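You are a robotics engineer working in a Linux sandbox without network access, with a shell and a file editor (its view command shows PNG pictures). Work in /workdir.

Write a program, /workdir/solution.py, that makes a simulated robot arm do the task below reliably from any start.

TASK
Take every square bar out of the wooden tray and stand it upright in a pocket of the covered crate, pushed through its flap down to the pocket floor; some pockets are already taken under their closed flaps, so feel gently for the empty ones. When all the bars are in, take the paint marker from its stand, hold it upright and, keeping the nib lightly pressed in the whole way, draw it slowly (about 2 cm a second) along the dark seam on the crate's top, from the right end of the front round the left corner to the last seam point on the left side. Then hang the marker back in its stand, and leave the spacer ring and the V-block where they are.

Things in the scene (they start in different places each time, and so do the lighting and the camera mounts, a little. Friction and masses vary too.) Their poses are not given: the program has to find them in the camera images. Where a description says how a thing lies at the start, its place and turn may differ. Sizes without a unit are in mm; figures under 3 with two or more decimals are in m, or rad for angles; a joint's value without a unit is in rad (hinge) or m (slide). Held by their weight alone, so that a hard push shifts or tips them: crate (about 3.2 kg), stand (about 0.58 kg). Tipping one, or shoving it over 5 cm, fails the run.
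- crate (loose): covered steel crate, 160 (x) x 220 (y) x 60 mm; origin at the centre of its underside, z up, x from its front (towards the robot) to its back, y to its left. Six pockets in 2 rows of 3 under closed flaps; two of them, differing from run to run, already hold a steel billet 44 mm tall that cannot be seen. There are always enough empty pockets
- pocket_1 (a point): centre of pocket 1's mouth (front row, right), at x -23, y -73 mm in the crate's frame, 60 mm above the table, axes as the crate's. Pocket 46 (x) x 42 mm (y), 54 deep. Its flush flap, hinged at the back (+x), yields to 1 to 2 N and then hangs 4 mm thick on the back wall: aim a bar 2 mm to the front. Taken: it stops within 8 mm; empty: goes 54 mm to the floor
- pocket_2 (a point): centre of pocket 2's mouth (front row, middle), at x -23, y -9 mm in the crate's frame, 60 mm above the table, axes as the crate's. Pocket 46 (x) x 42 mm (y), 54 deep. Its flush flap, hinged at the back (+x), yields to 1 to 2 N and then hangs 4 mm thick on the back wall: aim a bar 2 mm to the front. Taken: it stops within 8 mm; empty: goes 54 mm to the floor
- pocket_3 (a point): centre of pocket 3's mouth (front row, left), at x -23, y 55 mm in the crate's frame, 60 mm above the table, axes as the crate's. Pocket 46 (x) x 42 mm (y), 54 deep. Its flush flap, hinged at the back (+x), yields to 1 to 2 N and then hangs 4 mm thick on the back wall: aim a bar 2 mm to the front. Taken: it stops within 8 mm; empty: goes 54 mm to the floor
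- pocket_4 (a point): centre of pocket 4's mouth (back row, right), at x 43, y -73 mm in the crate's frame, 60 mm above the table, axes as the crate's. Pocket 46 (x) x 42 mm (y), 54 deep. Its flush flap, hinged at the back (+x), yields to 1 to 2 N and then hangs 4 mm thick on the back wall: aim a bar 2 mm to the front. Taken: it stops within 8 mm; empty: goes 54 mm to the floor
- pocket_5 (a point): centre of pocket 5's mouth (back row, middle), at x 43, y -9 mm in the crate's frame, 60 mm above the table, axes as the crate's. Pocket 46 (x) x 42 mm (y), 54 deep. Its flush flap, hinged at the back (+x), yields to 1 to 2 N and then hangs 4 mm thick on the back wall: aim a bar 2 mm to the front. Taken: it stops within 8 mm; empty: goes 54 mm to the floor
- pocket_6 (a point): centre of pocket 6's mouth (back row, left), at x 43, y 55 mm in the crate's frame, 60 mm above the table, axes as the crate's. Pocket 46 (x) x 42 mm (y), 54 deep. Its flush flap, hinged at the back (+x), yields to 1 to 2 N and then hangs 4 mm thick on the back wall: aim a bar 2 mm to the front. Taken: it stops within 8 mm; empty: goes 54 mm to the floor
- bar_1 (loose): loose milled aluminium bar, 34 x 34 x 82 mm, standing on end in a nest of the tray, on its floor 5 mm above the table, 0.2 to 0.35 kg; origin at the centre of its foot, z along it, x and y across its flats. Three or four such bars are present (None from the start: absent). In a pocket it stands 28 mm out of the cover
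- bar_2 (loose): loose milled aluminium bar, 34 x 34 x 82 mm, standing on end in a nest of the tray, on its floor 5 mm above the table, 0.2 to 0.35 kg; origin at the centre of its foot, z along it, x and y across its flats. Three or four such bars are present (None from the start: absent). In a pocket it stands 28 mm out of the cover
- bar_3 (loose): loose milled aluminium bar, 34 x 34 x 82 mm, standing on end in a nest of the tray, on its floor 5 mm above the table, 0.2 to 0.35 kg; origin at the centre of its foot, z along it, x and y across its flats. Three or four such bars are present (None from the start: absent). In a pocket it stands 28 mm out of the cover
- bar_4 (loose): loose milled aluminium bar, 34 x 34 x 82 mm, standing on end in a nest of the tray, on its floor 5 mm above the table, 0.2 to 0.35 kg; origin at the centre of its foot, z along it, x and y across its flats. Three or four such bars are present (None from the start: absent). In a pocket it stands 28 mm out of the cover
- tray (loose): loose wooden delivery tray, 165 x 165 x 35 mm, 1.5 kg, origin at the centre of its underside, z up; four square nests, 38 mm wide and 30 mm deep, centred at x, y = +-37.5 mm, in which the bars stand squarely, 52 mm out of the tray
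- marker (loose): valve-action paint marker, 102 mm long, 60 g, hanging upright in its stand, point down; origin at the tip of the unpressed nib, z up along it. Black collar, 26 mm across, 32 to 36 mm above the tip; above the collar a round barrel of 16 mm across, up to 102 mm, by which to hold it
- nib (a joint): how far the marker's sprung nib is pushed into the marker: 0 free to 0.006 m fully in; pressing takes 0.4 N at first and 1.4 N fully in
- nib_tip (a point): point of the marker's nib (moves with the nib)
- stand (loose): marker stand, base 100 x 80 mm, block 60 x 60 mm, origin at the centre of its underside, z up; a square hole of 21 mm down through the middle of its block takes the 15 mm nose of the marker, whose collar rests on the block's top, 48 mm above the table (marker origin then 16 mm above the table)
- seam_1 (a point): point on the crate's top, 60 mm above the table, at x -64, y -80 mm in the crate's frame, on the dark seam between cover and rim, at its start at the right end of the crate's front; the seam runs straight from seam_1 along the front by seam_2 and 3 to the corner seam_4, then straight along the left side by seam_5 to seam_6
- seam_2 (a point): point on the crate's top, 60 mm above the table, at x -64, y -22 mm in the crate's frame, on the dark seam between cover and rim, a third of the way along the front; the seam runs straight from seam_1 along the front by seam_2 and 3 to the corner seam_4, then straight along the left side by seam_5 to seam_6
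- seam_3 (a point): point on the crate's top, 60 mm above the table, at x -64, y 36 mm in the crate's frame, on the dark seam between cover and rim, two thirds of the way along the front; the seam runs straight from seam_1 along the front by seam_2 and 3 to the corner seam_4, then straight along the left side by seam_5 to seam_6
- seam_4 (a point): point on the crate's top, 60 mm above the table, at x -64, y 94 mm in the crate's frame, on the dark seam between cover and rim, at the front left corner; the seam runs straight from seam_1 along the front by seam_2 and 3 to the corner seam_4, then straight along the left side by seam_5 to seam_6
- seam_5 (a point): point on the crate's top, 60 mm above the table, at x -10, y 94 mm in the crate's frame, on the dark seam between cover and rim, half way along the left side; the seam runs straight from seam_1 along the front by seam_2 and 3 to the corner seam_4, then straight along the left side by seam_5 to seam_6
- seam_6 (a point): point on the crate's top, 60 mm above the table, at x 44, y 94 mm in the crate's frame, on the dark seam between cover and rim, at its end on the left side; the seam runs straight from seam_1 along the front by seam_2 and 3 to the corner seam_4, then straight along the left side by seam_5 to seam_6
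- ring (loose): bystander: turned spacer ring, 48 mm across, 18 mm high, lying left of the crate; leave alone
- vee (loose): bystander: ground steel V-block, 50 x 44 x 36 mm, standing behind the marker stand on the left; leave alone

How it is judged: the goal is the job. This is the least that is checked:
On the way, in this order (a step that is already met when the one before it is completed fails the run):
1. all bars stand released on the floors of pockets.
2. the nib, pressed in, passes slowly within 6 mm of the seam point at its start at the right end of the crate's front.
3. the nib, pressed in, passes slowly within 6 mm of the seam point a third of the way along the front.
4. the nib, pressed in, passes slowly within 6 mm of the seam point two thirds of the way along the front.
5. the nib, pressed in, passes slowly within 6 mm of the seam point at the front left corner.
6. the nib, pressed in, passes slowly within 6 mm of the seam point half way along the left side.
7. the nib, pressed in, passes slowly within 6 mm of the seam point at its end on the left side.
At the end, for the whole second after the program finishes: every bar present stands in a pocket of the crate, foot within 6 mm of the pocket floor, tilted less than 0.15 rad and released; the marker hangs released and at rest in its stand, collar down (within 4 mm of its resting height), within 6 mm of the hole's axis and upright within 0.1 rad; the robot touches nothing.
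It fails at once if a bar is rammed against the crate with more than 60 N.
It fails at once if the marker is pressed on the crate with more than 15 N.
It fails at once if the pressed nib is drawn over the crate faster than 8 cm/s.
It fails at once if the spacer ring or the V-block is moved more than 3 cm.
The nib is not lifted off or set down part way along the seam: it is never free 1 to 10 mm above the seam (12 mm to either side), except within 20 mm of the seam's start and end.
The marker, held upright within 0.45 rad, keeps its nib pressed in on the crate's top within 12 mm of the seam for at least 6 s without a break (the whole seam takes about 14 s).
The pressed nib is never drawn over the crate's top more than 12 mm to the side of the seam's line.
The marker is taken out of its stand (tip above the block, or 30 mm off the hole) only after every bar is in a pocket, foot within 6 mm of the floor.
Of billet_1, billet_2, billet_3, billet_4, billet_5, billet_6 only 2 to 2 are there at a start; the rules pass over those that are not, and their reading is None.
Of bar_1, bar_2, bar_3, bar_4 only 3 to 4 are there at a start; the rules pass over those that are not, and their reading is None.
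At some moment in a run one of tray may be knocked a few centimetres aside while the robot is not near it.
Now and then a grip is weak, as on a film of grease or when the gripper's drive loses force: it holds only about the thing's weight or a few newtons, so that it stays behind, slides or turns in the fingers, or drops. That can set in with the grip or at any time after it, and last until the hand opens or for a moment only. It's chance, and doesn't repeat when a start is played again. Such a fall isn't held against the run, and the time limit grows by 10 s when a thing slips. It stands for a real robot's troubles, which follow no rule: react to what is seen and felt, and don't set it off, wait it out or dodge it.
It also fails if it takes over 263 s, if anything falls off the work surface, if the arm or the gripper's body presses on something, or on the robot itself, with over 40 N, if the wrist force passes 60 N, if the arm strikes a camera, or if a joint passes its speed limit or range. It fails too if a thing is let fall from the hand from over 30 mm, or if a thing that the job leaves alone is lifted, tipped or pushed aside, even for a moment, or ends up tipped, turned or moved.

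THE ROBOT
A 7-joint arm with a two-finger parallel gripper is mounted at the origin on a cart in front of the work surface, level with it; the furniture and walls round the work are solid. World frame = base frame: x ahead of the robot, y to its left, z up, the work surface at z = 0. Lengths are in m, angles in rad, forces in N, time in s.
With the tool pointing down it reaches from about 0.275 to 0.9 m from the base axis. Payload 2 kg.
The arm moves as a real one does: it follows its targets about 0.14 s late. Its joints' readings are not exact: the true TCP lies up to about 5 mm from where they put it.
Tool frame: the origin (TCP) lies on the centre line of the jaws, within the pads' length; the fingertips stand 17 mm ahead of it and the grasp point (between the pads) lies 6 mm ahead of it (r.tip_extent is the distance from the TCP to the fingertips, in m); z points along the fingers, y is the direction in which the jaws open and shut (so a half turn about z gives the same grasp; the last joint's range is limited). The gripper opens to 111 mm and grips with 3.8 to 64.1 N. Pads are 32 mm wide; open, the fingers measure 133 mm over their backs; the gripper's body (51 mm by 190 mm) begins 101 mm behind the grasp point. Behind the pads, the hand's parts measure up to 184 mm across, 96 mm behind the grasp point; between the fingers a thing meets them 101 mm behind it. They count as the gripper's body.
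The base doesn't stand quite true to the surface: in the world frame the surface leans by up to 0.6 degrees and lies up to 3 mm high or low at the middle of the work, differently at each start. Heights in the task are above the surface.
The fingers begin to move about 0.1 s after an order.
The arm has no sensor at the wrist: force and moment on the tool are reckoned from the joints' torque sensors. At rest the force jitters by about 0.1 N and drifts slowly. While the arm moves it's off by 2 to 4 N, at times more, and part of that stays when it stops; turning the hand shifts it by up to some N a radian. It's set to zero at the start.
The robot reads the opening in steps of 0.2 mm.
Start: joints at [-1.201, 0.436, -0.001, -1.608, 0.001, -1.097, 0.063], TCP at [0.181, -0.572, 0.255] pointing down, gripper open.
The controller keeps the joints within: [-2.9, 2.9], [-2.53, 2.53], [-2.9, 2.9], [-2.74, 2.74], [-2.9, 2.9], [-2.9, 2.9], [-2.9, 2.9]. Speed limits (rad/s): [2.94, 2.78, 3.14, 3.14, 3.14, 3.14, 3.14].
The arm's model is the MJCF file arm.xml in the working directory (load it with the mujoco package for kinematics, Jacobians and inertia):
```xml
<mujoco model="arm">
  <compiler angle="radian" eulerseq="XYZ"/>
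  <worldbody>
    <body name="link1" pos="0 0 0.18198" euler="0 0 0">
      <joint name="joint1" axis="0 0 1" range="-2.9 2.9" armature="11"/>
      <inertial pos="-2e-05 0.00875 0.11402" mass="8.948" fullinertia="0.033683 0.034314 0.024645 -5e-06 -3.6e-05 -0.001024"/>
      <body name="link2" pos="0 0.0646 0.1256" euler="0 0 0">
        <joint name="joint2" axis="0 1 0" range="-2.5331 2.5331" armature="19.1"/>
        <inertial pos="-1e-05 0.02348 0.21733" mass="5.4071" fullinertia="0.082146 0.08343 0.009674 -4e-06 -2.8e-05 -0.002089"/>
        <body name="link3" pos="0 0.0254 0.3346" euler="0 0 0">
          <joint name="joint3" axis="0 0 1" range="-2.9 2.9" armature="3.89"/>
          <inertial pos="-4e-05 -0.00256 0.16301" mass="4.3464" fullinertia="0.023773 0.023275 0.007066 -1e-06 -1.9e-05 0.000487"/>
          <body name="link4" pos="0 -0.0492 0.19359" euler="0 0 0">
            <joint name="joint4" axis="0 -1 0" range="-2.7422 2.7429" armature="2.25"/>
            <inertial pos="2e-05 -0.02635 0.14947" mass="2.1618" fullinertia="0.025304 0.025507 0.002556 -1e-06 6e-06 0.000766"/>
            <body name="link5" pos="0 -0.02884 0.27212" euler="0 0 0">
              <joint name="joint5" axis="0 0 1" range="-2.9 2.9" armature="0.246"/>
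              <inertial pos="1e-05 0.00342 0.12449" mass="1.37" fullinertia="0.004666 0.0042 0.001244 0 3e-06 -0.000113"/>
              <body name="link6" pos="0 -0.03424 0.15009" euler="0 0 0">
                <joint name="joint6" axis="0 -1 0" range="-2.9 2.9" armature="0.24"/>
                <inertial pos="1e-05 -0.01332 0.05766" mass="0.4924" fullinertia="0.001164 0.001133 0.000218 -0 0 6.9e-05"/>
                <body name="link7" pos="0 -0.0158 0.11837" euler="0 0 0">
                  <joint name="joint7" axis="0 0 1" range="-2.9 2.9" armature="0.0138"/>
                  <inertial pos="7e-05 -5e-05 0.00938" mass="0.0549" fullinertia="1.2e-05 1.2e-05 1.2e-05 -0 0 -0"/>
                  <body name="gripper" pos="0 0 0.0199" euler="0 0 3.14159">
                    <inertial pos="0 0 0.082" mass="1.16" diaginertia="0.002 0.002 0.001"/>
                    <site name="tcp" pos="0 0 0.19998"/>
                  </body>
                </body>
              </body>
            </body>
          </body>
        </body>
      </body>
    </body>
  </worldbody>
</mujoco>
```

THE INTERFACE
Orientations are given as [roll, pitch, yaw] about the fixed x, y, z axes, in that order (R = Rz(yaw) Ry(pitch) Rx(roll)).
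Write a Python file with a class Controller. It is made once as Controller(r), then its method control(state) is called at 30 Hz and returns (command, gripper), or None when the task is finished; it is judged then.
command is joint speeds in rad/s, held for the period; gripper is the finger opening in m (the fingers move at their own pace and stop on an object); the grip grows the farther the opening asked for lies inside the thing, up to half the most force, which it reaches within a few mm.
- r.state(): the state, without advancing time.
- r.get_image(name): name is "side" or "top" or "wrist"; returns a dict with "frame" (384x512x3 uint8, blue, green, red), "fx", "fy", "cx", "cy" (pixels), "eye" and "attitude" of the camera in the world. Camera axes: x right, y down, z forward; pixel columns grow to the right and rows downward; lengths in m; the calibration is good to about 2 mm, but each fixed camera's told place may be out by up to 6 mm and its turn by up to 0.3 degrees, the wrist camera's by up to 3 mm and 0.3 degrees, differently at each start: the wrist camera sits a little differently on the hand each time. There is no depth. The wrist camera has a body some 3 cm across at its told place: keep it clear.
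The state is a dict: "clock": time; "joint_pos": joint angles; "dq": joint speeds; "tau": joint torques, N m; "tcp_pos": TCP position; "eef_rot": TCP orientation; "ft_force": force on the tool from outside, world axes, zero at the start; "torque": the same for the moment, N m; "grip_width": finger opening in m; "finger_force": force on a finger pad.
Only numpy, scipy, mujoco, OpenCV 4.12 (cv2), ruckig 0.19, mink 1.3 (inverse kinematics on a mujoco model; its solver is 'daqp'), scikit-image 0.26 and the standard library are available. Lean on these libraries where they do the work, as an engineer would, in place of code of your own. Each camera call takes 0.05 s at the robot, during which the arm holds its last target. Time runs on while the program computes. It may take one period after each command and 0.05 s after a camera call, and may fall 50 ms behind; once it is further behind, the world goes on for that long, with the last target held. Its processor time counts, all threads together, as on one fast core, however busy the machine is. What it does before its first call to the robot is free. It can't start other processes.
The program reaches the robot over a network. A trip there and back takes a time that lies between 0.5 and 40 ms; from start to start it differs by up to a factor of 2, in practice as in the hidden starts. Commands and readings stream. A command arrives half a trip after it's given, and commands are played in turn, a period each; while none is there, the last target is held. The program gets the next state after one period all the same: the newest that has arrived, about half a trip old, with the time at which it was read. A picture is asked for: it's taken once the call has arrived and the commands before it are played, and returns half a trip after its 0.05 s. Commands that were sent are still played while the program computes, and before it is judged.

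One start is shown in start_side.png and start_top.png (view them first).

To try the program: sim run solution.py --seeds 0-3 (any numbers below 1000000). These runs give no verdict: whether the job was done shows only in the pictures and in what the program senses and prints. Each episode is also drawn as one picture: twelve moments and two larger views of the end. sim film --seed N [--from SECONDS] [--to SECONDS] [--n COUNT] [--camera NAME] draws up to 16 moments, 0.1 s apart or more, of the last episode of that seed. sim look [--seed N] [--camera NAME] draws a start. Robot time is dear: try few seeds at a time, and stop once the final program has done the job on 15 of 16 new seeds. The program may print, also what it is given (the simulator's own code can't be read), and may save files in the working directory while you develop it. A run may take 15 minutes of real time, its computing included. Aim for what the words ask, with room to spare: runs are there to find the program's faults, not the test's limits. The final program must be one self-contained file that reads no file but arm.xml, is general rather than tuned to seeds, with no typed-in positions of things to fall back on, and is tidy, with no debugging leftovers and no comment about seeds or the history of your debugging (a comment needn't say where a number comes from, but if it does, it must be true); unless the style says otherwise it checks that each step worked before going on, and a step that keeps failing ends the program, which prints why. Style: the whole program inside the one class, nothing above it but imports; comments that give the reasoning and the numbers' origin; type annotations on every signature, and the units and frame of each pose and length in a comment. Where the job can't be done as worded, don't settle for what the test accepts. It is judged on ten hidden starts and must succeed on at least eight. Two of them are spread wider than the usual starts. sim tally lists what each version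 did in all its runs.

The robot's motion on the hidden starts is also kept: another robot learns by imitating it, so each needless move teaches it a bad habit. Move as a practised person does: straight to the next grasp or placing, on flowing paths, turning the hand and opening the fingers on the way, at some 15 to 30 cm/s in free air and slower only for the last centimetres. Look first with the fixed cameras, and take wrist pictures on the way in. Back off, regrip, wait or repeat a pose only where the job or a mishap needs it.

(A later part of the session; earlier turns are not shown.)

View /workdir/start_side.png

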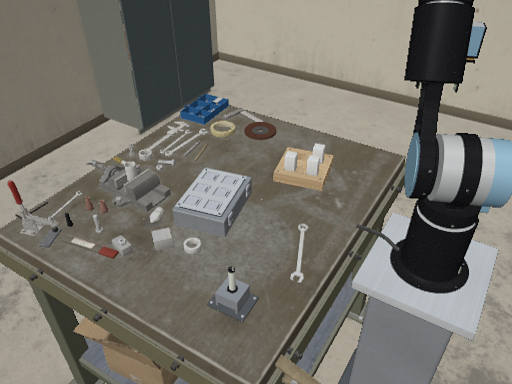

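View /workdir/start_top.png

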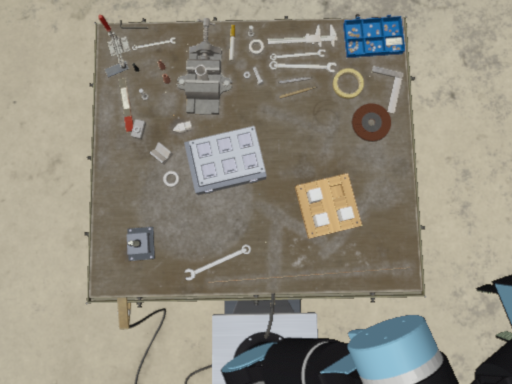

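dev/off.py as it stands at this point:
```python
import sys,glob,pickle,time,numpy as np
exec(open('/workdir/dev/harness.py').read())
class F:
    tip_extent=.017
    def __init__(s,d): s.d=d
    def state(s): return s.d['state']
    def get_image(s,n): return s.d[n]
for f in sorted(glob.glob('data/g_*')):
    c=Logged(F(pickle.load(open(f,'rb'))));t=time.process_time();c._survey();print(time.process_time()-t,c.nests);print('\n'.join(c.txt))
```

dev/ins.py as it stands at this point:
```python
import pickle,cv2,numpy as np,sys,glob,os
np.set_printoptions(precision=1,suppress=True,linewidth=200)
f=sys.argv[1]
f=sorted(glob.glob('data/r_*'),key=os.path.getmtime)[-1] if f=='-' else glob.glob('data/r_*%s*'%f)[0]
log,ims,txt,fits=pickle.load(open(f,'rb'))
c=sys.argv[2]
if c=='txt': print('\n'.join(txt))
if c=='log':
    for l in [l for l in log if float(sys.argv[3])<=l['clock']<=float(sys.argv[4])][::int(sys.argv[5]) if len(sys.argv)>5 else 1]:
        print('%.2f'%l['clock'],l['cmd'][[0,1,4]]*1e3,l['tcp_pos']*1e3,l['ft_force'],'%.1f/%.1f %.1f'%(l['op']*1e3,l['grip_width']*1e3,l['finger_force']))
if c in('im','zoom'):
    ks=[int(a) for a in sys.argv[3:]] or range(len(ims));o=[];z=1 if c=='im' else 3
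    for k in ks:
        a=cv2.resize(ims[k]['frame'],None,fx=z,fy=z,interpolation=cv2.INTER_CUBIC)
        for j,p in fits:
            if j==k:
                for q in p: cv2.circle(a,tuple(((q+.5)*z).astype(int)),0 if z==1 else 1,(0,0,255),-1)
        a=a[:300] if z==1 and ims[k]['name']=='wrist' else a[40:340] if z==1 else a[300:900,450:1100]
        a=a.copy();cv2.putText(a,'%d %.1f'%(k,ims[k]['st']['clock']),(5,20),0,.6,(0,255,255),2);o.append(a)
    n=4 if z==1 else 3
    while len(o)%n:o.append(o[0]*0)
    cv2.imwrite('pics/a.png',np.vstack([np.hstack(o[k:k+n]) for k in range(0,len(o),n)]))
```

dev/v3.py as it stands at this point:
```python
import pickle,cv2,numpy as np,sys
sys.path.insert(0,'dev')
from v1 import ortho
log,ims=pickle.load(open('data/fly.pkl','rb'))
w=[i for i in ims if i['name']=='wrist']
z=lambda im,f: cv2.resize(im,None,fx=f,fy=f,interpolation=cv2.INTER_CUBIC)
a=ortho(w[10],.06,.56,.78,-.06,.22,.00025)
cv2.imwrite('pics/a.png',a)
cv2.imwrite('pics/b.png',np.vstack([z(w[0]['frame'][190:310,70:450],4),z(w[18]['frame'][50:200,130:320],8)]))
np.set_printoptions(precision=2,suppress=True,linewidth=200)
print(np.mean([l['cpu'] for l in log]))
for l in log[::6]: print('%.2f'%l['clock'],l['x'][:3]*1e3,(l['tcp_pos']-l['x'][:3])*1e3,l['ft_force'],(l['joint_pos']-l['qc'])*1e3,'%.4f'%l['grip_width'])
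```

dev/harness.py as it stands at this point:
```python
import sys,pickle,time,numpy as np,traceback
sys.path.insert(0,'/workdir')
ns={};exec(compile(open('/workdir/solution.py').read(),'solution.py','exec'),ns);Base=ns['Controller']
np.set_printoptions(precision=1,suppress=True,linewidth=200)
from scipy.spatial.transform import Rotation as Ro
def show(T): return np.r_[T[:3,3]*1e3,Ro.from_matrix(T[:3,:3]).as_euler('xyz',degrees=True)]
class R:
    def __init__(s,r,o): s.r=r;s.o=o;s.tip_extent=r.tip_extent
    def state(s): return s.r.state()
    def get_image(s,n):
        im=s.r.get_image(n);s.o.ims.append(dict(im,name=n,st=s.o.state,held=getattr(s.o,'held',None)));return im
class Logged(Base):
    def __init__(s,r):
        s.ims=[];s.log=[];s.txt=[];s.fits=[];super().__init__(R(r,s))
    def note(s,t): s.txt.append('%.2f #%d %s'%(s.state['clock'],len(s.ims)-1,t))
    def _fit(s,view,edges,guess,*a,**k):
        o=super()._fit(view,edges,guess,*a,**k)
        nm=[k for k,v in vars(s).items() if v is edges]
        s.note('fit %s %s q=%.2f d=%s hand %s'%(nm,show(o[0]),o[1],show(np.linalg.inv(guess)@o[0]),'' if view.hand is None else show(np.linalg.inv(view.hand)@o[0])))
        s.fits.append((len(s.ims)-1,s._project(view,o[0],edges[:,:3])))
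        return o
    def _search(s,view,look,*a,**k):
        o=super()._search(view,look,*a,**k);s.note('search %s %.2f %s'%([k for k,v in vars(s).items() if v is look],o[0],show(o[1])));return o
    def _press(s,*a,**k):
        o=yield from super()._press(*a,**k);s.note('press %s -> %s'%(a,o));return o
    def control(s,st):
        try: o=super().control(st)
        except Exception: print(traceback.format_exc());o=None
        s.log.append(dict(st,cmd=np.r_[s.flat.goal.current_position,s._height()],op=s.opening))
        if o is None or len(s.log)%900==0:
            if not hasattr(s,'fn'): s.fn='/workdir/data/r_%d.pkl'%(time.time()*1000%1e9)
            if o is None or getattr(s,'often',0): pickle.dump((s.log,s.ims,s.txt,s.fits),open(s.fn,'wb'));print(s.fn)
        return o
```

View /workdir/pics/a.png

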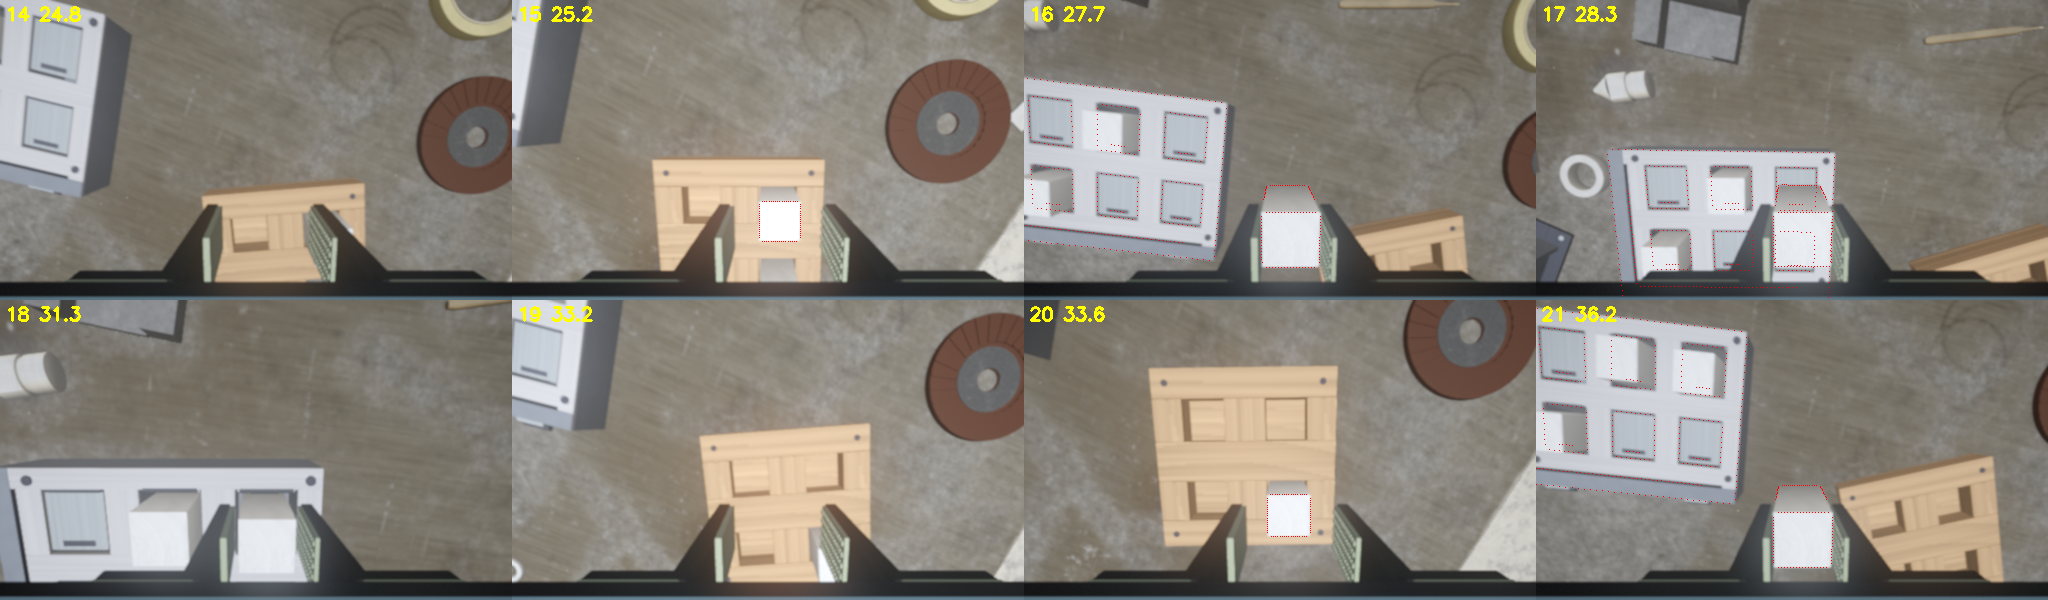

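```bash
cd /workdir; cat > dev/drop0.py <<'E'
exec(open('/workdir/dev/harness.py').read())
class Controller(Logged):
    often=1
    def letgo(s,gen,cond):
        for _ in gen:
            if cond(): break
            yield
        s.opening=.07; yield from s._wait(.2)
        s.held=None; s._steer(s._pose(*s.state['tcp_pos'],yaw=s.flat.goal.current_position[2])); s._climb(.2)
        yield from s._wait(1.5); s._picture(); s._climb(.3); yield from s._wait(1)
        for n in ('wrist','top','side'): s._picture(n)
    def _job(s):
        s._survey(); s.pockets=list(s.POCKETS)
        d=lambda T: np.linalg.norm(s.state['tcp_pos'][:2]-T[:2,3])
        yield from s._pick_bar(); yield from s.letgo(s._place_bar(),lambda:d(s.crate)<.22)
        yield from s._pick_bar(); yield from s.letgo(s._place_bar(),lambda:d(s.crate)<.1)
        yield from s._pick_marker(); yield from s.letgo(s._draw(),lambda:d(s.stand)>.1)
E
sim run dev/drop0.py --seeds 1; python dev/ins.py - im
```

View /workdir/pics/a.png

```text
seed 1: ran (24.7 s, 0.17 s of it while the program computed)
  peaks (forces smoothed over 0.04 s; joint_speed as a share of its limit): {'wrist_N': 4.81, 'joint_speed': 0.22}
  printed:
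    /workdir/data/r_217096600.pkl
seed 1 drawn, picture: /workdir/pics/film_19_1.png
1 run
```

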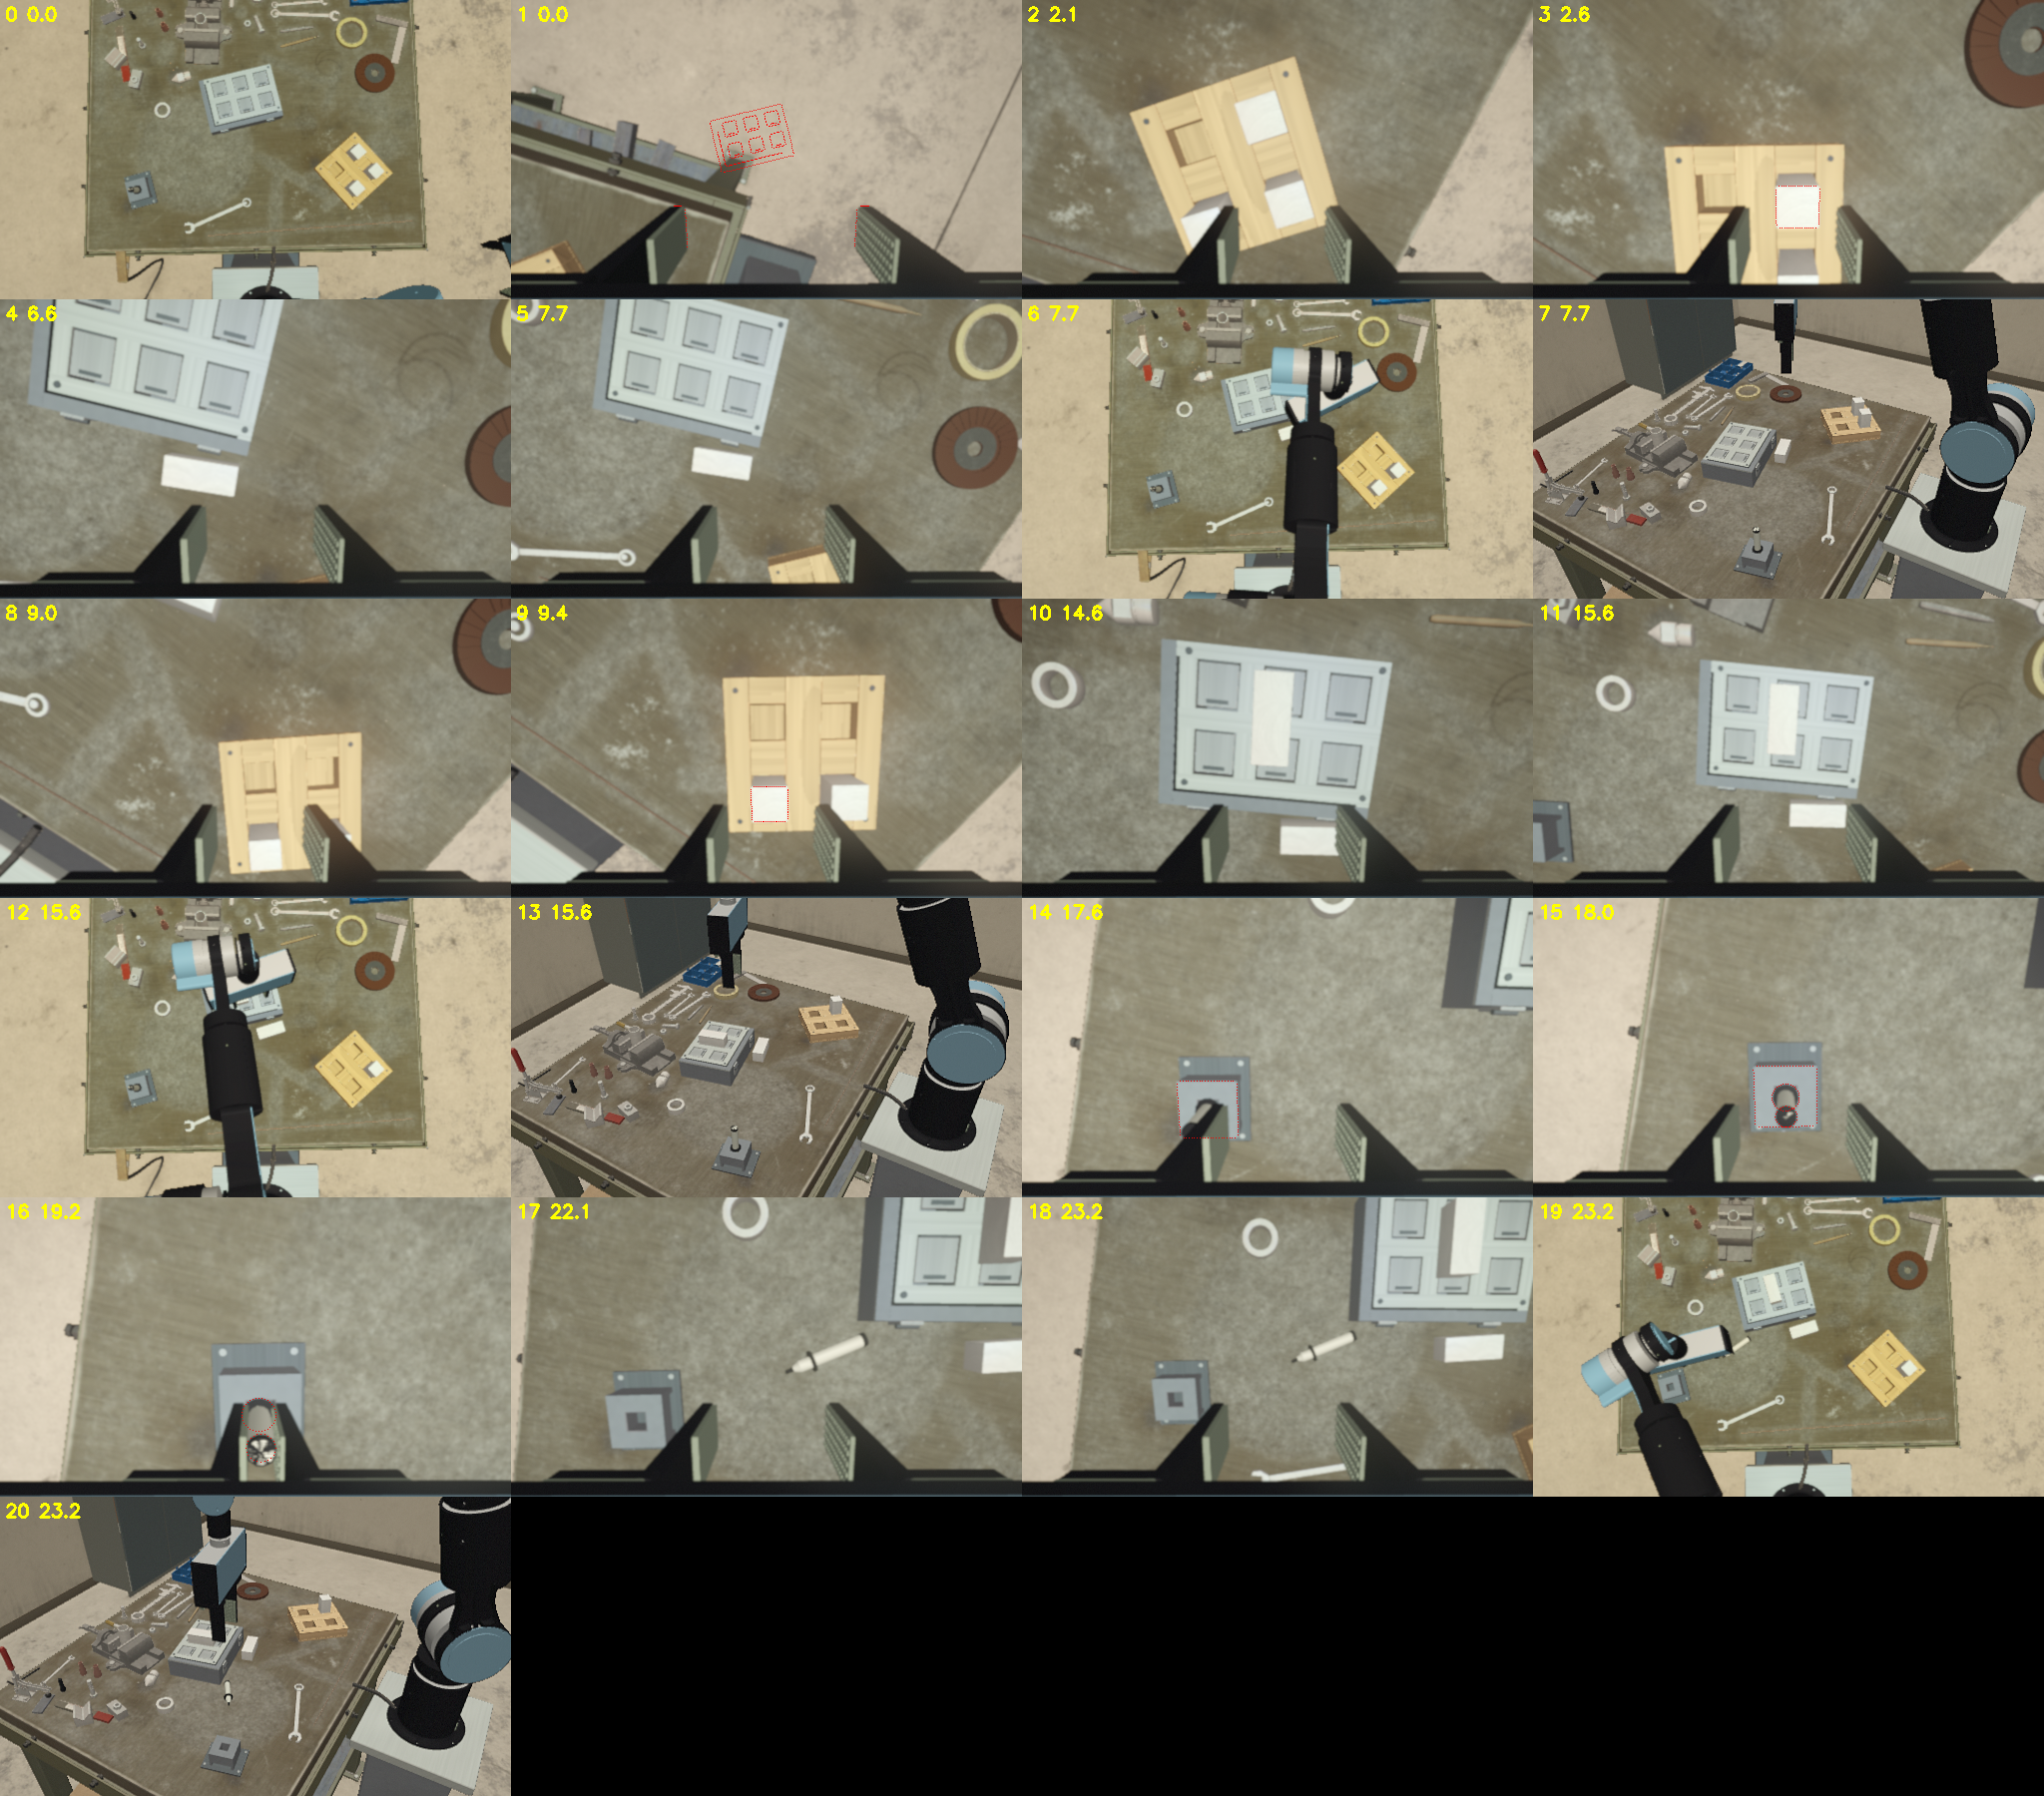

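```bash
cd /workdir; cat > dev/p3.py <<'E'
import sys,glob,pickle,time,numpy as np,cv2,os
exec(open('/workdir/dev/harness.py').read())
class Replay:
    tip_extent=.017
    def __init__(s,ims): s.ims=ims;s.k=None
    def state(s): return s.ims[0]['st']
    def get_image(s,n): return s.ims[s.k] if s.k is not None else s.ims[0 if n=='top' else 1]
def load(f):
    log,ims,txt,fits=pickle.load(open(glob.glob('data/r_*%s*'%f)[0],'rb'));r=Replay(ims);c=Logged(r);c._survey()
    def view(k):
        r.k=k;c.state=ims[k]['st'];return c._picture(ims[k]['name'])
    return c,view,ims,txt,log
if __name__=='__main__':
    c,view,ims,txt,log=load('096600');v=view(17)
    look=(.065,[(-43,-19,-7,7,225,20),(-19,-15,-13,13,50,0),(-15,46,-8,8,225,20),(46,51,-8,8,50,0)])
    s,T=c._search(v,look,(*(v.hand[:2,3]),.01),(.15,.15),np.radians(np.arange(0,360,3)),.0015);print(s,show(T))
    x,y=np.meshgrid(np.arange(-.06,.06,.0001),np.arange(-.02,.02,.0001));p=c._project(v,T,np.dstack([x,y,0*x])).astype('f4')
    o=cv2.remap(v.frame,p,None,cv2.INTER_CUBIC).clip(0,255).astype('u1');cv2.imwrite('pics/b.png',o)
    for zc in (96,97,98,99):
      for f in '625642 624622 622741 627547 721437 725808 731215 728155'.split():
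        c,view,ims,txt,log=load(f)
        front=lambda e,lim:e[e[:,0]>lim]
        E=np.vstack([front(c._circle(0,0,32-75,13,-1,48),.008),front(c._circle(0,0,36-75,8,1,36),.003),front(c._circle(0,0,zc-75,8,-1,36),.003)])
        R=[]
        for k,im in enumerate(ims):
            if im['held'] is not None and abs(im['held'][2,3]+.075)<1e-6:
                v=view(k);v.clear[:]=1;T,q=c._fit(v,E,v.hand,(.001,.0005,.006,1e-4,.08,1e-4),12);R.append(np.r_[show(np.linalg.inv(v.hand)@T)[[0,1,2,4]],q*10])
        R=np.array(R);print(zc,f,R[0],np.median(R,0),abs(R-R[0]).max(0),R[:,4].min())
E
python dev/p3.py
```

View /workdir/pics/b.png

```text
0.7404273748397827 [507.4 179.8  10.    0.    0.  -54. ]
96 625642 [-0.1  0.3  1.7 -0.1  9. ] [-0.2  0.3  1.3 -0.1 10. ] [0.3 0.1 0.9 0.2 1. ] 8.717948717948719
Traceback (most recent call last):
  File "/workdir/dev/p3.py", line 21, in <module>
    c,view,ims,txt,log=load(f)
                       ~~~~^^^
  File "/workdir/dev/p3.py", line 9, in load
    log,ims,txt,fits=pickle.load(open(glob.glob('data/r_*%s*'%f)[0],'rb'));r=Replay(ims);c=Logged(r);c._survey()
                                                                                           ~~~~~~^^^
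  File "<string>", line 14, in __init__
TypeError: 'numpy.ndarray' object is not callable
```

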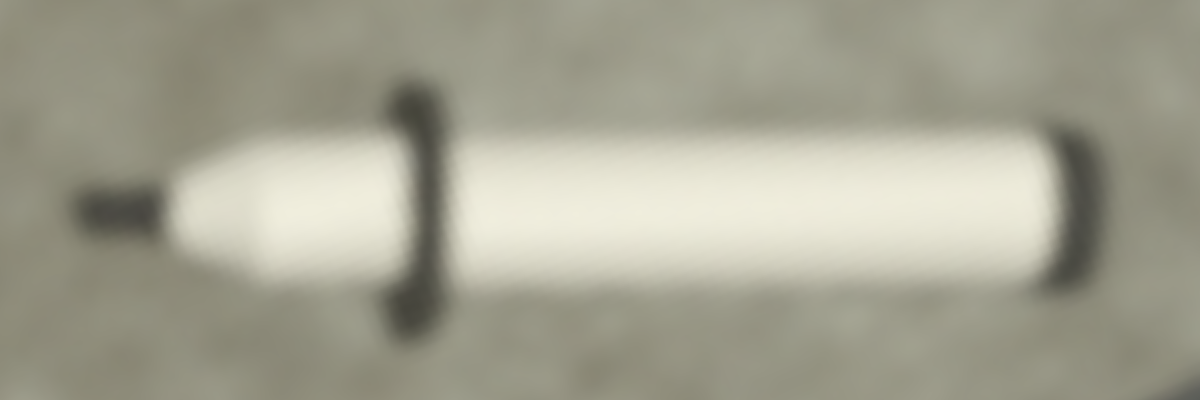

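```bash
cd /workdir; sed -i 's/R=\[\]/Q=[]/; s/R.append/Q.append/; s/R=np.array(R);print(zc,f,R\[0\],np.median(R,0),abs(R-R\[0\]).max(0),R\[:,4\].min())/Q=np.array(Q);print(zc,f,Q[0],np.median(Q,0),abs(Q-Q[0]).max(0),Q[:,4].min())/; s/(96,97,98,99)/(97,)/' dev/p3.py; python dev/p3.py
python - <<'E'
import pickle,glob,numpy as np
np.set_printoptions(precision=2,suppress=True,linewidth=200)
for f in '625642 624622 622741 627547 721437 725808 731215 728155'.split():
    log,*_=pickle.load(open(glob.glob('data/r_*%s*'%f)[0],'rb'))
    L=[l for l in log if l['op']<.02 and l['cmd'][4]<.14]
    c=np.array([l['cmd'] for l in L]);v=np.linalg.norm(np.diff(c[:,:2],axis=0),axis=1)*30;i=np.where(abs(v-.02)<.002)[0]
    e=np.array([L[k]['tcp_pos'][2]-L[k]['cmd'][4] for k in i[10:]])*1e3;F=np.array([L[k]['ft_force'][2] for k in i[10:]])
    print(f,len(i),e[::35],F[::35])
E
```

```text
0.7404273748397827 [507.4 179.8  10.    0.    0.  -54. ]
97 625642 [0.  0.3 1.3 0.2 9. ] [-0.1  0.3  0.8  0.2  9.9] [0.3 0.1 1.  0.2 1. ] 8.717948717948719
97 624622 [ 0.3  0.3 -0.1  1.2  9. ] [ 0.   0.2 -1.   1.2  9.7] [0.4 0.1 1.1 0.3 0.8] 8.974358974358974
97 622741 [0.1 0.3 1.4 0.9 9. ] [-0.2  0.3  0.2  0.9  9.5] [0.5 0.1 1.5 0.3 0.5] 8.717948717948719
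97 627547 [-0.   0.1 -1.2  0.9  9.5] [-0.1  0.2 -1.5  1.   9.7] [0.4 0.1 1.1 0.3 0.5] 9.487179487179487
97 721437 [0.3 0.2 0.5 0.8 9. ] [ 0.   0.3 -0.4  0.8  9.7] [0.4 0.1 1.2 0.3 1.3] 7.6923076923076925
97 725808 [0.2 0.3 0.1 0.8 9.2] [-0.   0.3 -0.4  0.9  9.7] [0.4 0.1 1.2 0.2 0.5] 8.717948717948719
97 731215 [-0.2  0.2  0.8  0.7  9.2] [-0.3  0.2  0.5  0.8  9.5] [0.3 0.1 0.7 0.2 0.5] 9.230769230769232
97 728155 [ 0.2  0.2 -0.5  1.   8.7] [ 0.   0.2 -1.1  1.1  9.7] [0.3 0.1 1.  0.2 1. ] 8.717948717948719
625642 416 [-0.37  0.08 -0.04 -0.01  0.14  0.07 -0.03 -0.05 -0.07  0.14 -0.02 -0.03] [-0.68 -0.37 -0.2   0.08 -1.02 -0.98 -0.34 -1.19 -1.05 -0.76 -0.43 -0.51]
624622 417 [-0.02 -0.01  0.01 -0.01  0.24  0.08  0.03 -0.    0.07  0.15  0.03  0.02] [0.74 0.02 1.55 0.08 0.07 0.6  0.84 0.07 0.83 0.2  1.07 1.46]
622741 417 [-0.28  0.25  0.45  0.23  0.38  0.25  0.2   0.18  0.1   0.42  0.23  0.27] [ 0.76  1.53  1.55 -0.14  0.72  0.17  0.55  0.83 -0.2   0.4   0.52  1.23]
627547 417 [-0.5   0.18 -0.01 -0.01  0.15  0.02 -0.07 -0.08 -0.15  0.19  0.05  0.02] [-0.08  0.05  0.87  0.28  0.18  1.37  0.12  1.33 -0.49  1.41 -0.25  0.55]
721437 416 [ 0.29 -0.01 -0.    0.02  0.15  0.07 -0.    0.01 -0.12  0.16  0.01  0.1 ] [ 0.39  0.32  1.45  1.68 -0.14  1.44 -0.02  0.38  0.36  1.43  0.92  0.81]
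725808 416 [-0.05  0.01  0.02  0.02  0.11  0.02  0.26  0.03 -0.23  0.11 -0.02  0.  ] [-0.1   0.14  0.63 -0.05  0.54  0.22  0.02  0.43 -0.41 -0.44  1.17  0.35]
731215 417 [-0.47 -0.09 -0.07  0.44  0.25  0.04 -0.02 -0.03  0.1   0.14 -0.08 -0.08] [ 0.08  0.22 -0.79 -0.47 -0.83 -0.49 -0.95 -0.22 -0.84 -0.39 -0.6   0.  ]
728155 416 [-0.34 -0.   -0.02 -0.02  0.25  0.1   0.   -0.06 -0.23  0.17  0.05  0.04] [-0.    0.04  0.63  0.25 -0.21 -0.   -0.17  0.95  0.32  0.69  0.53  1.03]
```

```bash
cd /workdir; cp solution.py dev/sol_v1.py; cat > solution.py <<'E'
from collections import deque
from itertools import product
from types import SimpleNamespace
from typing import Any, Generator, Optional, Sequence

import cv2
import mink
import mujoco
import numpy as np
import ruckig
from scipy.spatial.transform import Rotation


class Controller:
    """Stands the bars in the crate's empty pockets, then marks the seam with the paint marker.

    The job is one generator (_job) that sets goals and yields once per control period; Ruckig
    smooths the goals into a path and mink turns the path into joint speeds. The top camera finds
    the things roughly; wrist pictures taken on the way in place them to about a millimetre, by
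    fitting their known edges; contact is felt in the vertical force.

    Units are m, rad, s and N, except where a comment says mm or pixels. A pose is a 4x4 matrix,
    in the world frame unless a comment names another. The frames are:
      hand    at the TCP: the tool frame turned half a turn about x, so that z points up the
              fingers, y along the jaws' travel and x to the wrist camera's side
      crate   as in the task, but raised to the top of the cover
      tray    as in the task, but raised to its top
      face    at the middle of a fallen thing's upper face, z out of it, x along the thing
      bar, marker, stand   as in the task
    """

    Steps = Generator[None, None, Any]

    class Mishap(Exception):
        """A thing is not where it should be: it has to be looked for and taken again."""

    DT = 1 / 30
    TRIES = 4                   # goes at one step before the program gives up

    # Sizes from the task, m.
    TIP = 0.017                 # TCP to fingertips
    CRATE_TOP, TRAY_TOP = 0.060, 0.035      # above the table
    POCKET_DEPTH, NEST_DEPTH = 0.054, 0.030
    HANGING = 0.016             # marker's origin above the table when it hangs in the stand
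    HOLE_DEPTH = 0.032          # how far the nose is then in the hole
    NIB_TRAVEL = 0.006
    # Places (x, y), m, crate frame. The pockets' aim points lie 2 mm in front of their centres, for
    # the hanging flap. Each pocket adjoins the one before it, so going on from a taken one never
    # crosses a placed bar.
    POCKETS = ((0.041, 0.055), (-0.025, 0.055), (-0.025, -0.009),
               (0.041, -0.009), (0.041, -0.073), (-0.025, -0.073))
    SEAM = ((-0.064, -0.080), (-0.064, 0.094), (0.044, 0.094))
    NESTS = tuple(product((-0.0375, 0.0375), repeat=2))     # (x, y), m, tray frame

    # Heights, m, world frame. The bars' tops are at 0.087 to 0.088 in the tray and in the crate.
    CARRY = 0.110               # foot of a carried thing: 2 cm over them, for a lean or a slip
    CRUISE = 0.165              # TCP of the empty hand: the whole tray fits in a wrist picture
    CLEAR = 0.110               # TCP from which the fingertips are above the bars

    # Speeds, m/s. The arm runs on for 0.14 s after a touch is felt and gives about 10 N per mm.
    FAST = 0.25
    FEEL = 0.008                # runs on about 1 mm: some 15 N, against 60 N allowed for a bar
    DRAW = 0.02                 # from the task

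    # Forces, N.
    TOUCH = 5.0                 # more than a flap (2 N) and the reading's wander on a descent (1 N)
    NIB_TOUCH = 3.5             # more than the nib's spring (1.4 N) and that wander
    FIRM = 28.0                 # a sound grip reads 32 N, half the gripper's most

    # Kinds of edge: a thin dark line; a step with the brighter or the darker side on the left of
    # the edge's direction, as seen from above; a step either way.
    LINE, BRIGHT, DARK, ANY = 0, 1, -1, 2
    HELD_STILL = 1e-4           # m or rad: the spread given to a freedom that a fit must leave alone

    def __init__(self, r: Any) -> None:
        self.r = r
        # Computing counts as robot time. Extra threads only add to it, and so does fetching fresh
        # memory for each picture, which the allocator stops doing once it has held a large block.
        cv2.setNumThreads(1)
        for _ in range(2):
            np.ones(30_000_000, np.uint8)
        self._build_models()

        model = mujoco.MjModel.from_xml_path("arm.xml")
        self.arm = mink.Configuration(model)
        self.tool_task = mink.FrameTask("tcp", "site", 1.0, 1.0)
        # The spare freedom is spent on keeping joint 3 as it starts, which keeps the elbow up.
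        self.posture_task = mink.PostureTask(model, cost=np.array([0, 0, 0.02, 0, 0, 0, 0]))
        # Two solver steps a period at 1.1 rad/s each stay under the lowest limit, 2.78 rad/s.
        self.limits = [mink.ConfigurationLimit(model),
                       mink.VelocityLimit(model, {f"joint{k}": 1.1 for k in range(1, 8)})]

        self.state = r.state()
        self.arm.update(self.state["joint_pos"])
        self.posture_task.set_target(self.state["joint_pos"])
        # Height is planned apart from (x, y, yaw, pitch), so that rising, crossing and descending
        # can overlap into one arc. The limits, per s^2 and s^3, reach full speed in about 0.4 s.
        x, y, z = self.state["tcp_pos"]
        self.across = self._planner([x, y, self.state["eef_rot"][2], 0.0], [0.9, 0.9, 4, 3], [6, 6, 25, 20])
        self.upward = self._planner([z], [1.2], [12])
        self.opening = self.state["grip_width"]     # ordered finger opening, m
        self.forces = deque(maxlen=6)               # latest vertical forces, N, world frame

        self.told_mount = self.mount = None         # wrist camera as told and as found, hand frame
        self.crate = self.tray = self.stand = None  # poses
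        self.overview = None                        # the top camera's first view
        self.nests = []                             # nests that still hold a bar
        self.pockets = deque(self.POCKETS)          # pockets without one of our bars, next first
        self.placed = []                            # poses of the bars in the crate
        self.thing = self.held = None               # what is in the hand, and its pose, hand frame
        self.job = self._job()

    def control(self, state: dict) -> Optional[tuple[np.ndarray, float]]:
        self.state = state
        self.forces.append(state["ft_force"][2])
        try:
            # The order lies 4 mm inside the thing: fingers within half of that have lost it.
            if self.held is not None and state["grip_width"] < self.opening + 0.002:
                self.held = None
                self.job.throw(self.Mishap(f"the {self.thing.name} slipped out of the fingers"))
            else:
                next(self.job)
        except StopIteration:
            return None
        except RuntimeError as reason:
            print(f"Stopped: {reason}.")
            return None
        return self._joint_speeds(), self.opening

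    # ------------------------------------------------------------------ the job

    def _job(self) -> Steps:
        self._survey()
        for _ in range(len(self.nests)):
            yield from self._stow_bar()
        yield from self._mark_seam()
        print(f"Done: {len(self.placed)} bars stand in the crate, the seam is drawn, the marker is back.")

    def _stow_bar(self) -> Steps:
        take = self._pick_bar
        for _ in range(self.TRIES):
            try:
                yield from take()
                if self.held is not None:       # else it had dropped into a pocket by itself
                    yield from self._place_bar()
                return
            except self.Mishap as mishap:
                print(f"At {self.state['clock']:.1f} s {mishap}.")
                take = self._fetch_bar
        raise RuntimeError("a bar keeps getting away")

    def _mark_seam(self) -> Steps:
        drawn = astray = False
        for _ in range(self.TRIES):
            try:
                if astray:
                    yield from self._fetch_marker()
                    astray = False
                if not drawn:
                    yield from self._pick_marker()
                    drawn = yield from self._draw()
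                    yield from self._hang_marker(self._yaw(self.crate))
                if drawn:
                    return
            except self.Mishap as mishap:
                print(f"At {self.state['clock']:.1f} s {mishap}.")
                astray = True
        raise RuntimeError("the marker keeps getting away")

    # ------------------------------------------------------------------ bars

    def _in_nest(self, nest: Sequence[float]) -> np.ndarray:
        """Pose of the bar in a nest (m, tray frame), by the flats that need the least turning."""
        bar = self.tray @ self._pose(*nest, -self.NEST_DEPTH)
        return self._level(bar, self._nearest(self._yaw(bar), self._yaw(self.crate), np.pi / 2))

    def _over_crate(self, place: Sequence[float]) -> np.ndarray:
        """Hand pose that puts the held thing upright on a place (x, y in m, crate frame)."""
        return self._level(self.crate @ self._pose(*place[:2])) @ np.linalg.inv(self.held)

    def _pick_bar(self) -> Steps:
        # The bar nearest the crate goes first, so that none is carried over another.
        self.nests.sort(key=lambda nest: np.linalg.norm((self._in_nest(nest) - self.crate)[:2, 3]))
        nest = self.nests.pop(0)
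        self._climb(self.CRUISE, 0.2 if self._height() < self.CRUISE else 0.08)
        yield from self._rise_past(self.CLEAR)
        self.opening = 0.056        # 11 mm to spare each side; the 41 mm between bars takes a finger
        self._steer(self._in_nest(nest))
        yield from self._close_in(0.10)
        self._climb(0.125, 0.1)     # fingertips 2 cm over the bars, wherever the tray now is

        # The tray may have been knocked. What lies behind the hand is hidden by the gripper's
        # body, so the picture waits until the bar is no longer 2 cm behind.
        while (np.linalg.inv(self._hand()) @ self._in_nest(nest))[0, 3] < -0.02:
            yield
        self._see_tray(self._picture())
        for _ in range(2):
            self._steer(self._in_nest(nest))
            yield from self._close_in(0.008)
            view = self._picture()
            bar, share = self._fit(view, self.bar.top, self._in_nest(nest), self._upright(0.005, 0.003), 18)
            if share > 0.7:
                break
            self._see_tray(view)
        else:
            raise self.Mishap("a bar is not in its nest")
        # The bar stands squarely in its nest, so it tells where the tray is.
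        tray_yaw = self._nearest(self._yaw(bar), self._yaw(self.tray), np.pi / 2)
        self.tray = self._level(bar, tray_yaw) @ self._pose(-nest[0], -nest[1], self.NEST_DEPTH)
        yield from self._take_upright(self.bar, bar)

    def _place_bar(self) -> Steps:
        self._climb(self.CARRY - self.held[2, 3])
        # From here the foot is over the other bars before it has gone 2 cm sideways.
        yield from self._rise_past(0.055 - self.held[2, 3])
        self._steer(self._over_crate(self.pockets[0]))
        yield from self._close_in(0.12)
        view = self._picture()
        self._see_held(view)
        self._see_crate(view, 16)
        for _ in range(2 * len(self.pockets)):
            if (yield from self._try_pocket(self.pockets[0])):
                break
            self.pockets.rotate(-1)
            if np.linalg.norm(np.subtract(self.pockets[0], self.pockets[-1])) > 0.07:
                # Not an adjoining pocket (their pitch is 66 mm at most): bars may be in the way.
                self._climb(self.CARRY - self.held[2, 3])
                yield from self._rise_past(self.CARRY - 0.015 - self.held[2, 3])
        else:
            raise RuntimeError("no pocket takes the bar")
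        expected = self._hand() @ self.held
        yield from self._release(0.044)     # 5 mm each side leaves room to the next bar, 30 mm off
        bar, share = self._fit(self._picture(), self.bar.top, expected, (0.003, 0.002, 0.006, 1e-3, 0.02, 0.05), 6)
        if share < 0.5 or not self._book(bar):
            raise self.Mishap("a bar is not seen on its pocket's floor")

    def _try_pocket(self, pocket: Sequence[float]) -> Steps:
        """Feel a pocket (m, crate frame). True: the bar is in it. False: the bar is above it again."""
        self._steer(self._over_crate(pocket))
        yield from self._close_in(0.03)
        self._climb(self._over_crate(pocket)[2, 3] + 0.012, 0.12)
        yield from self._close_in(0.004)
        view = self._picture()
        self._see_held(view)
        if not self._see_crate(view, 5):
            raise RuntimeError("the wrist camera does not show the crate")
        hand = self._over_crate(pocket)
        z = hand[2, 3]                      # TCP height with the foot on the flap
        self._steer(hand)
        yield from self._sink(z + 0.001, 0.1, self.FEEL)
        free = np.median(self.forces)
        # A taken pocket stops the bar within 8 mm; the arm trails its goal by about 1 mm.
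        touch = yield from self._press([(z - 0.010, self.FEEL)], free + self.TOUCH, self.FEEL)
        if touch is None:
            # In a weak grip the fingers would slide down a stopped bar without feeling it.
            before = self.held[2, 3]
            self._see_held(self._picture())
            if self.held[2, 3] > before + 0.003:
                self._climb(self._height())
                self.pockets.rotate(-1)
                yield from self._release(0.044)
                raise self.Mishap("a bar slid up in the fingers")
            # Slow again for the last 7 mm; never so far that the fingertips reach the cover.
            floor = self._over_crate(pocket)[2, 3] - self.POCKET_DEPTH
            end = max(floor - 0.006, (self.crate @ self._pose(*pocket))[2, 3] + self.TIP)
            stages = [(max(floor + 0.007, end + 0.003), 0.055), (max(floor + 0.002, end + 0.002), 0.02), (end, self.FEEL)]
            touch = yield from self._press(stages, free + self.TOUCH)
            # A bar that has slid down in the fingers, 22 mm at most, meets the floor that much sooner.
            if touch is None or touch < floor + 0.024:
                return True
        self._climb(z + 0.012)
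        yield from self._rise_past(z + 0.004)
        return False

    def _book(self, bar: np.ndarray) -> bool:
        """Count a bar (its pose) as placed if it stands on a pocket's floor."""
        foot = (np.linalg.inv(self.crate) @ bar)[:3, 3]         # m, crate frame
        for pocket in self.pockets:
            # 4 mm of play in the pocket, 6 mm allowed above its floor.
            if np.abs(foot[:2] - pocket).max() < 0.008 and abs(foot[2] + self.POCKET_DEPTH) < 0.006:
                self.pockets.remove(pocket)
                self.placed.append(bar)
                return True
        return False

    # ------------------------------------------------------------------ marker

    def _hanging(self, yaw: float) -> np.ndarray:
        """Pose of the marker in its stand. It is round, so the yaw (rad, world frame) is free."""
        return self._level(self.stand @ self._pose(z=self.HANGING), yaw)

    def _pick_marker(self) -> Steps:
        yaw = self._yaw(self.crate)         # as for drawing, so the hand need not turn in between
        self._climb(self.CRUISE + 0.01)
        yield from self._rise_past(self.CLEAR)
        self.opening = 0.044
        self._steer(self._hanging(yaw))
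        yield from self._close_in(0.12)
        self._see_stand(self._picture(), 18)
        self._steer(self._hanging(yaw))
        self._climb(0.155, 0.08)            # fingertips 2 cm over the marker's top
        yield from self._close_in(0.008)
        view = self._picture()
        if not self._see_stand(view, 8):
            raise RuntimeError("the wrist camera does not show the stand")
        marker = self._see_hanging_marker(view)
        if marker is None:
            raise self.Mishap("the marker is not in its stand")
        yield from self._take_upright(self.marker, self._level(marker, yaw))

    def _draw(self) -> Steps:
        """Draw the seam. False: the grip gave way before the start, so it has to be taken anew."""
        self._climb(self.CARRY - self.held[2, 3])
        yield from self._rise_past(0.065 - self.held[2, 3])     # the nib is out of the stand
        self._steer(self._over_crate(self.SEAM[0]))
        yield from self._close_in(0.03)
        self._climb(self._over_crate(self.SEAM[0])[2, 3] + 0.02, 0.1)
        yield from self._close_in(0.004)
        view = self._picture()
        if self._see_held(view) or self.state["finger_force"] < self.FIRM:
            print(f"At {self.state['clock']:.1f} s the grip on the marker is weak.")
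            return False
        if not self._see_crate(view, 5):
            raise RuntimeError("the wrist camera does not show the crate")
        hand = self._over_crate(self.SEAM[0])
        z = hand[2, 3]                      # TCP height with the free nib on the seam
        self._steer(hand)

        # The nib's spring is too soft to feel, but its end stop is not: touch that at 5 mm/s
        # (some 6 N), then ease off so that the nib is a little over half way in.
        yield from self._sink(z + 0.003, 0.08, 0.015)
        stages = [(z - 0.002, 0.015), (z - self.NIB_TRAVEL - 0.006, 0.005)]
        touch = yield from self._press(stages, np.median(self.forces) + self.NIB_TOUCH)
        if touch is None:
            print(f"At {self.state['clock']:.1f} s the nib's end stop is not felt.")
            return False
        press = touch + 0.0024 - z          # m, added to the heights that the camera gives
        self._climb(z + press)
        yield from self._wait(0.2)

        # Neither the table nor the arm's readings are level enough for the nib's 6 mm of travel
        # over the whole seam, so the cover's height under the hand is measured again every second.
        for corner in self.SEAM[1:]:
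            tick = 0
            while tick == 0 or self.across.left > 0:
                if tick % 30 == 0:
                    view = self._picture()
                    self._see_crate(view, 3)
                    if self._see_held(view) or tick == 0:
                        # If the marker has turned in the fingers, follow its nib with a level hand.
                        self.held = self._pose(*self.held[:3, 3])
                        self._steer(self._over_crate(corner), self.DRAW)
                nib = (np.linalg.inv(self.crate) @ self._goal() @ self.held)[:2, 3]     # m, crate frame
                self._climb(self._over_crate(nib)[2, 3] + press, 0.005)
                tick += 1
                yield
        return True

    def _hang_marker(self, yaw: float) -> Steps:
        """Hang the held marker in its stand, turned to a yaw (rad, world frame), and back away."""
        # A fallen marker is held aslant, and its rings are then not seen from the front.
        aslant = self.held[2, 2] < np.cos(np.pi / 4)
        self._climb(self.CARRY + self.marker.grip)
        yield from self._rise_past(self.CARRY + self.marker.grip - 0.03)
        for _ in range(self.TRIES):
            hand = self._hanging(yaw) @ np.linalg.inv(self.held)
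            self._steer(hand)
            yield from self._close_in(0.03)
            self._climb(hand[2, 3] + self.HOLE_DEPTH + 0.02, 0.12)
            yield from self._close_in(0.004)
            view = self._picture()
            if not aslant:
                self._see_held(view)
            self._see_stand(view, 8)
            hand = self._hanging(yaw) @ np.linalg.inv(self.held)
            z = hand[2, 3]                  # TCP height with the collar on the block
            self._steer(hand)
            # Slow enough for the sprung nib to give if it misses, and slower still for the collar.
            yield from self._sink(z + self.HOLE_DEPTH + 0.003, 0.1, 0.02)
            stages = [(z + 0.018, 0.02), (z + 0.005, 0.04), (z - 0.005, self.FEEL)]
            touch = yield from self._press(stages, np.median(self.forces) + self.NIB_TOUCH)
            # With its tapered nose in the hole the marker finds its own seat.
            if touch is None or touch < z + 0.022:
                break
            self._climb(z + self.HOLE_DEPTH + 0.02)
            yield from self._rise_past(z + self.HOLE_DEPTH + 0.015)
        else:
            raise RuntimeError("the marker does not go into its stand")
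        yield from self._release(0.044)
        self._climb(self.CRUISE)
        yield from self._rise_past(self.CRUISE - 0.015)
        if aslant:
            self._steer(self._hanging(self._yaw(self.crate)))
        yield from self._settle()
        view = self._picture()
        self._see_stand(view, 8)
        if self._see_hanging_marker(view) is None:
            raise self.Mishap("the marker is not seen hanging in its stand")

    # ------------------------------------------------------------------ gripping

    def _take_upright(self, thing: SimpleNamespace, pose: np.ndarray) -> Steps:
        """Take a thing at a pose from above, start lifting it, and see that it comes along."""
        hand = pose @ self._pose(z=thing.grip)
        self._steer(hand)
        yield from self._sink(hand[2, 3], 0.12)
        yield from self._grip(thing, thing.width, self._pose(z=-thing.grip))
        self._climb(self.CARRY + thing.grip)
        yield from self._rise_past(hand[2, 3] + 0.04)
        if self._see_held(self._picture()) or self.state["finger_force"] < self.FIRM:
            # Still over its seat: better to put it back and grip anew than to lose it on the way.
            z = pose[2, 3] - self.held[2, 3]
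            yield from self._press([(z + 0.01, 0.04), (z - 0.002, 0.015)], np.median(self.forces) + 2 * self.TOUCH)
            yield from self._release(thing.width + 0.02)
            raise self.Mishap(f"the {thing.name} slid in the fingers")

    def _grip(self, thing: SimpleNamespace, width: float, held: np.ndarray) -> Steps:
        """Close on a thing of a width (m) whose pose in the hand frame is `held`."""
        wide = self.opening
        for _ in range(self.TRIES):
            self.opening = width - 0.004    # far enough inside for the full 32 N
            for _ in range(24):             # closing takes about 0.3 s; this allows 0.8 s
                yield
                if self.state["finger_force"] > self.FIRM:
                    self.thing, self.held = thing, held
                    return
            missed = self.state["grip_width"] < width - 0.002
            yield from self._release(wide)
            if missed:
                raise self.Mishap(f"the fingers closed without the {thing.name}")
            print(f"At {self.state['clock']:.1f} s the grip on the {thing.name} is weak.")
        raise RuntimeError("the gripper does not grip")

    def _release(self, opening: float) -> Steps:
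        """Let go, opening the fingers to a width (m)."""
        self.held, self.opening = None, opening
        for _ in range(45):
            yield
            if self.state["grip_width"] > opening - 0.005 and self.state["finger_force"] < 1:
                return
        raise RuntimeError("the fingers do not open")

    # ------------------------------------------------------------------ after a mishap

    def _fetch_bar(self) -> Steps:
        """Get a stray bar upright into the hand, unless it already stands in a pocket."""
        for _ in range(self.TRIES):
            posture, face = yield from self._find(self.bar)
            if posture.on_end and self._book(face @ posture.origin):
                return
            yield from self._take_fallen(self.bar, posture, face)
            if self.held[2, 2] > 0.9:
                self._climb(self.CARRY + self.bar.grip)
                yield from self._rise_past(self.CARRY + self.bar.grip - 0.015)
                return
            yield from self._set_aside()
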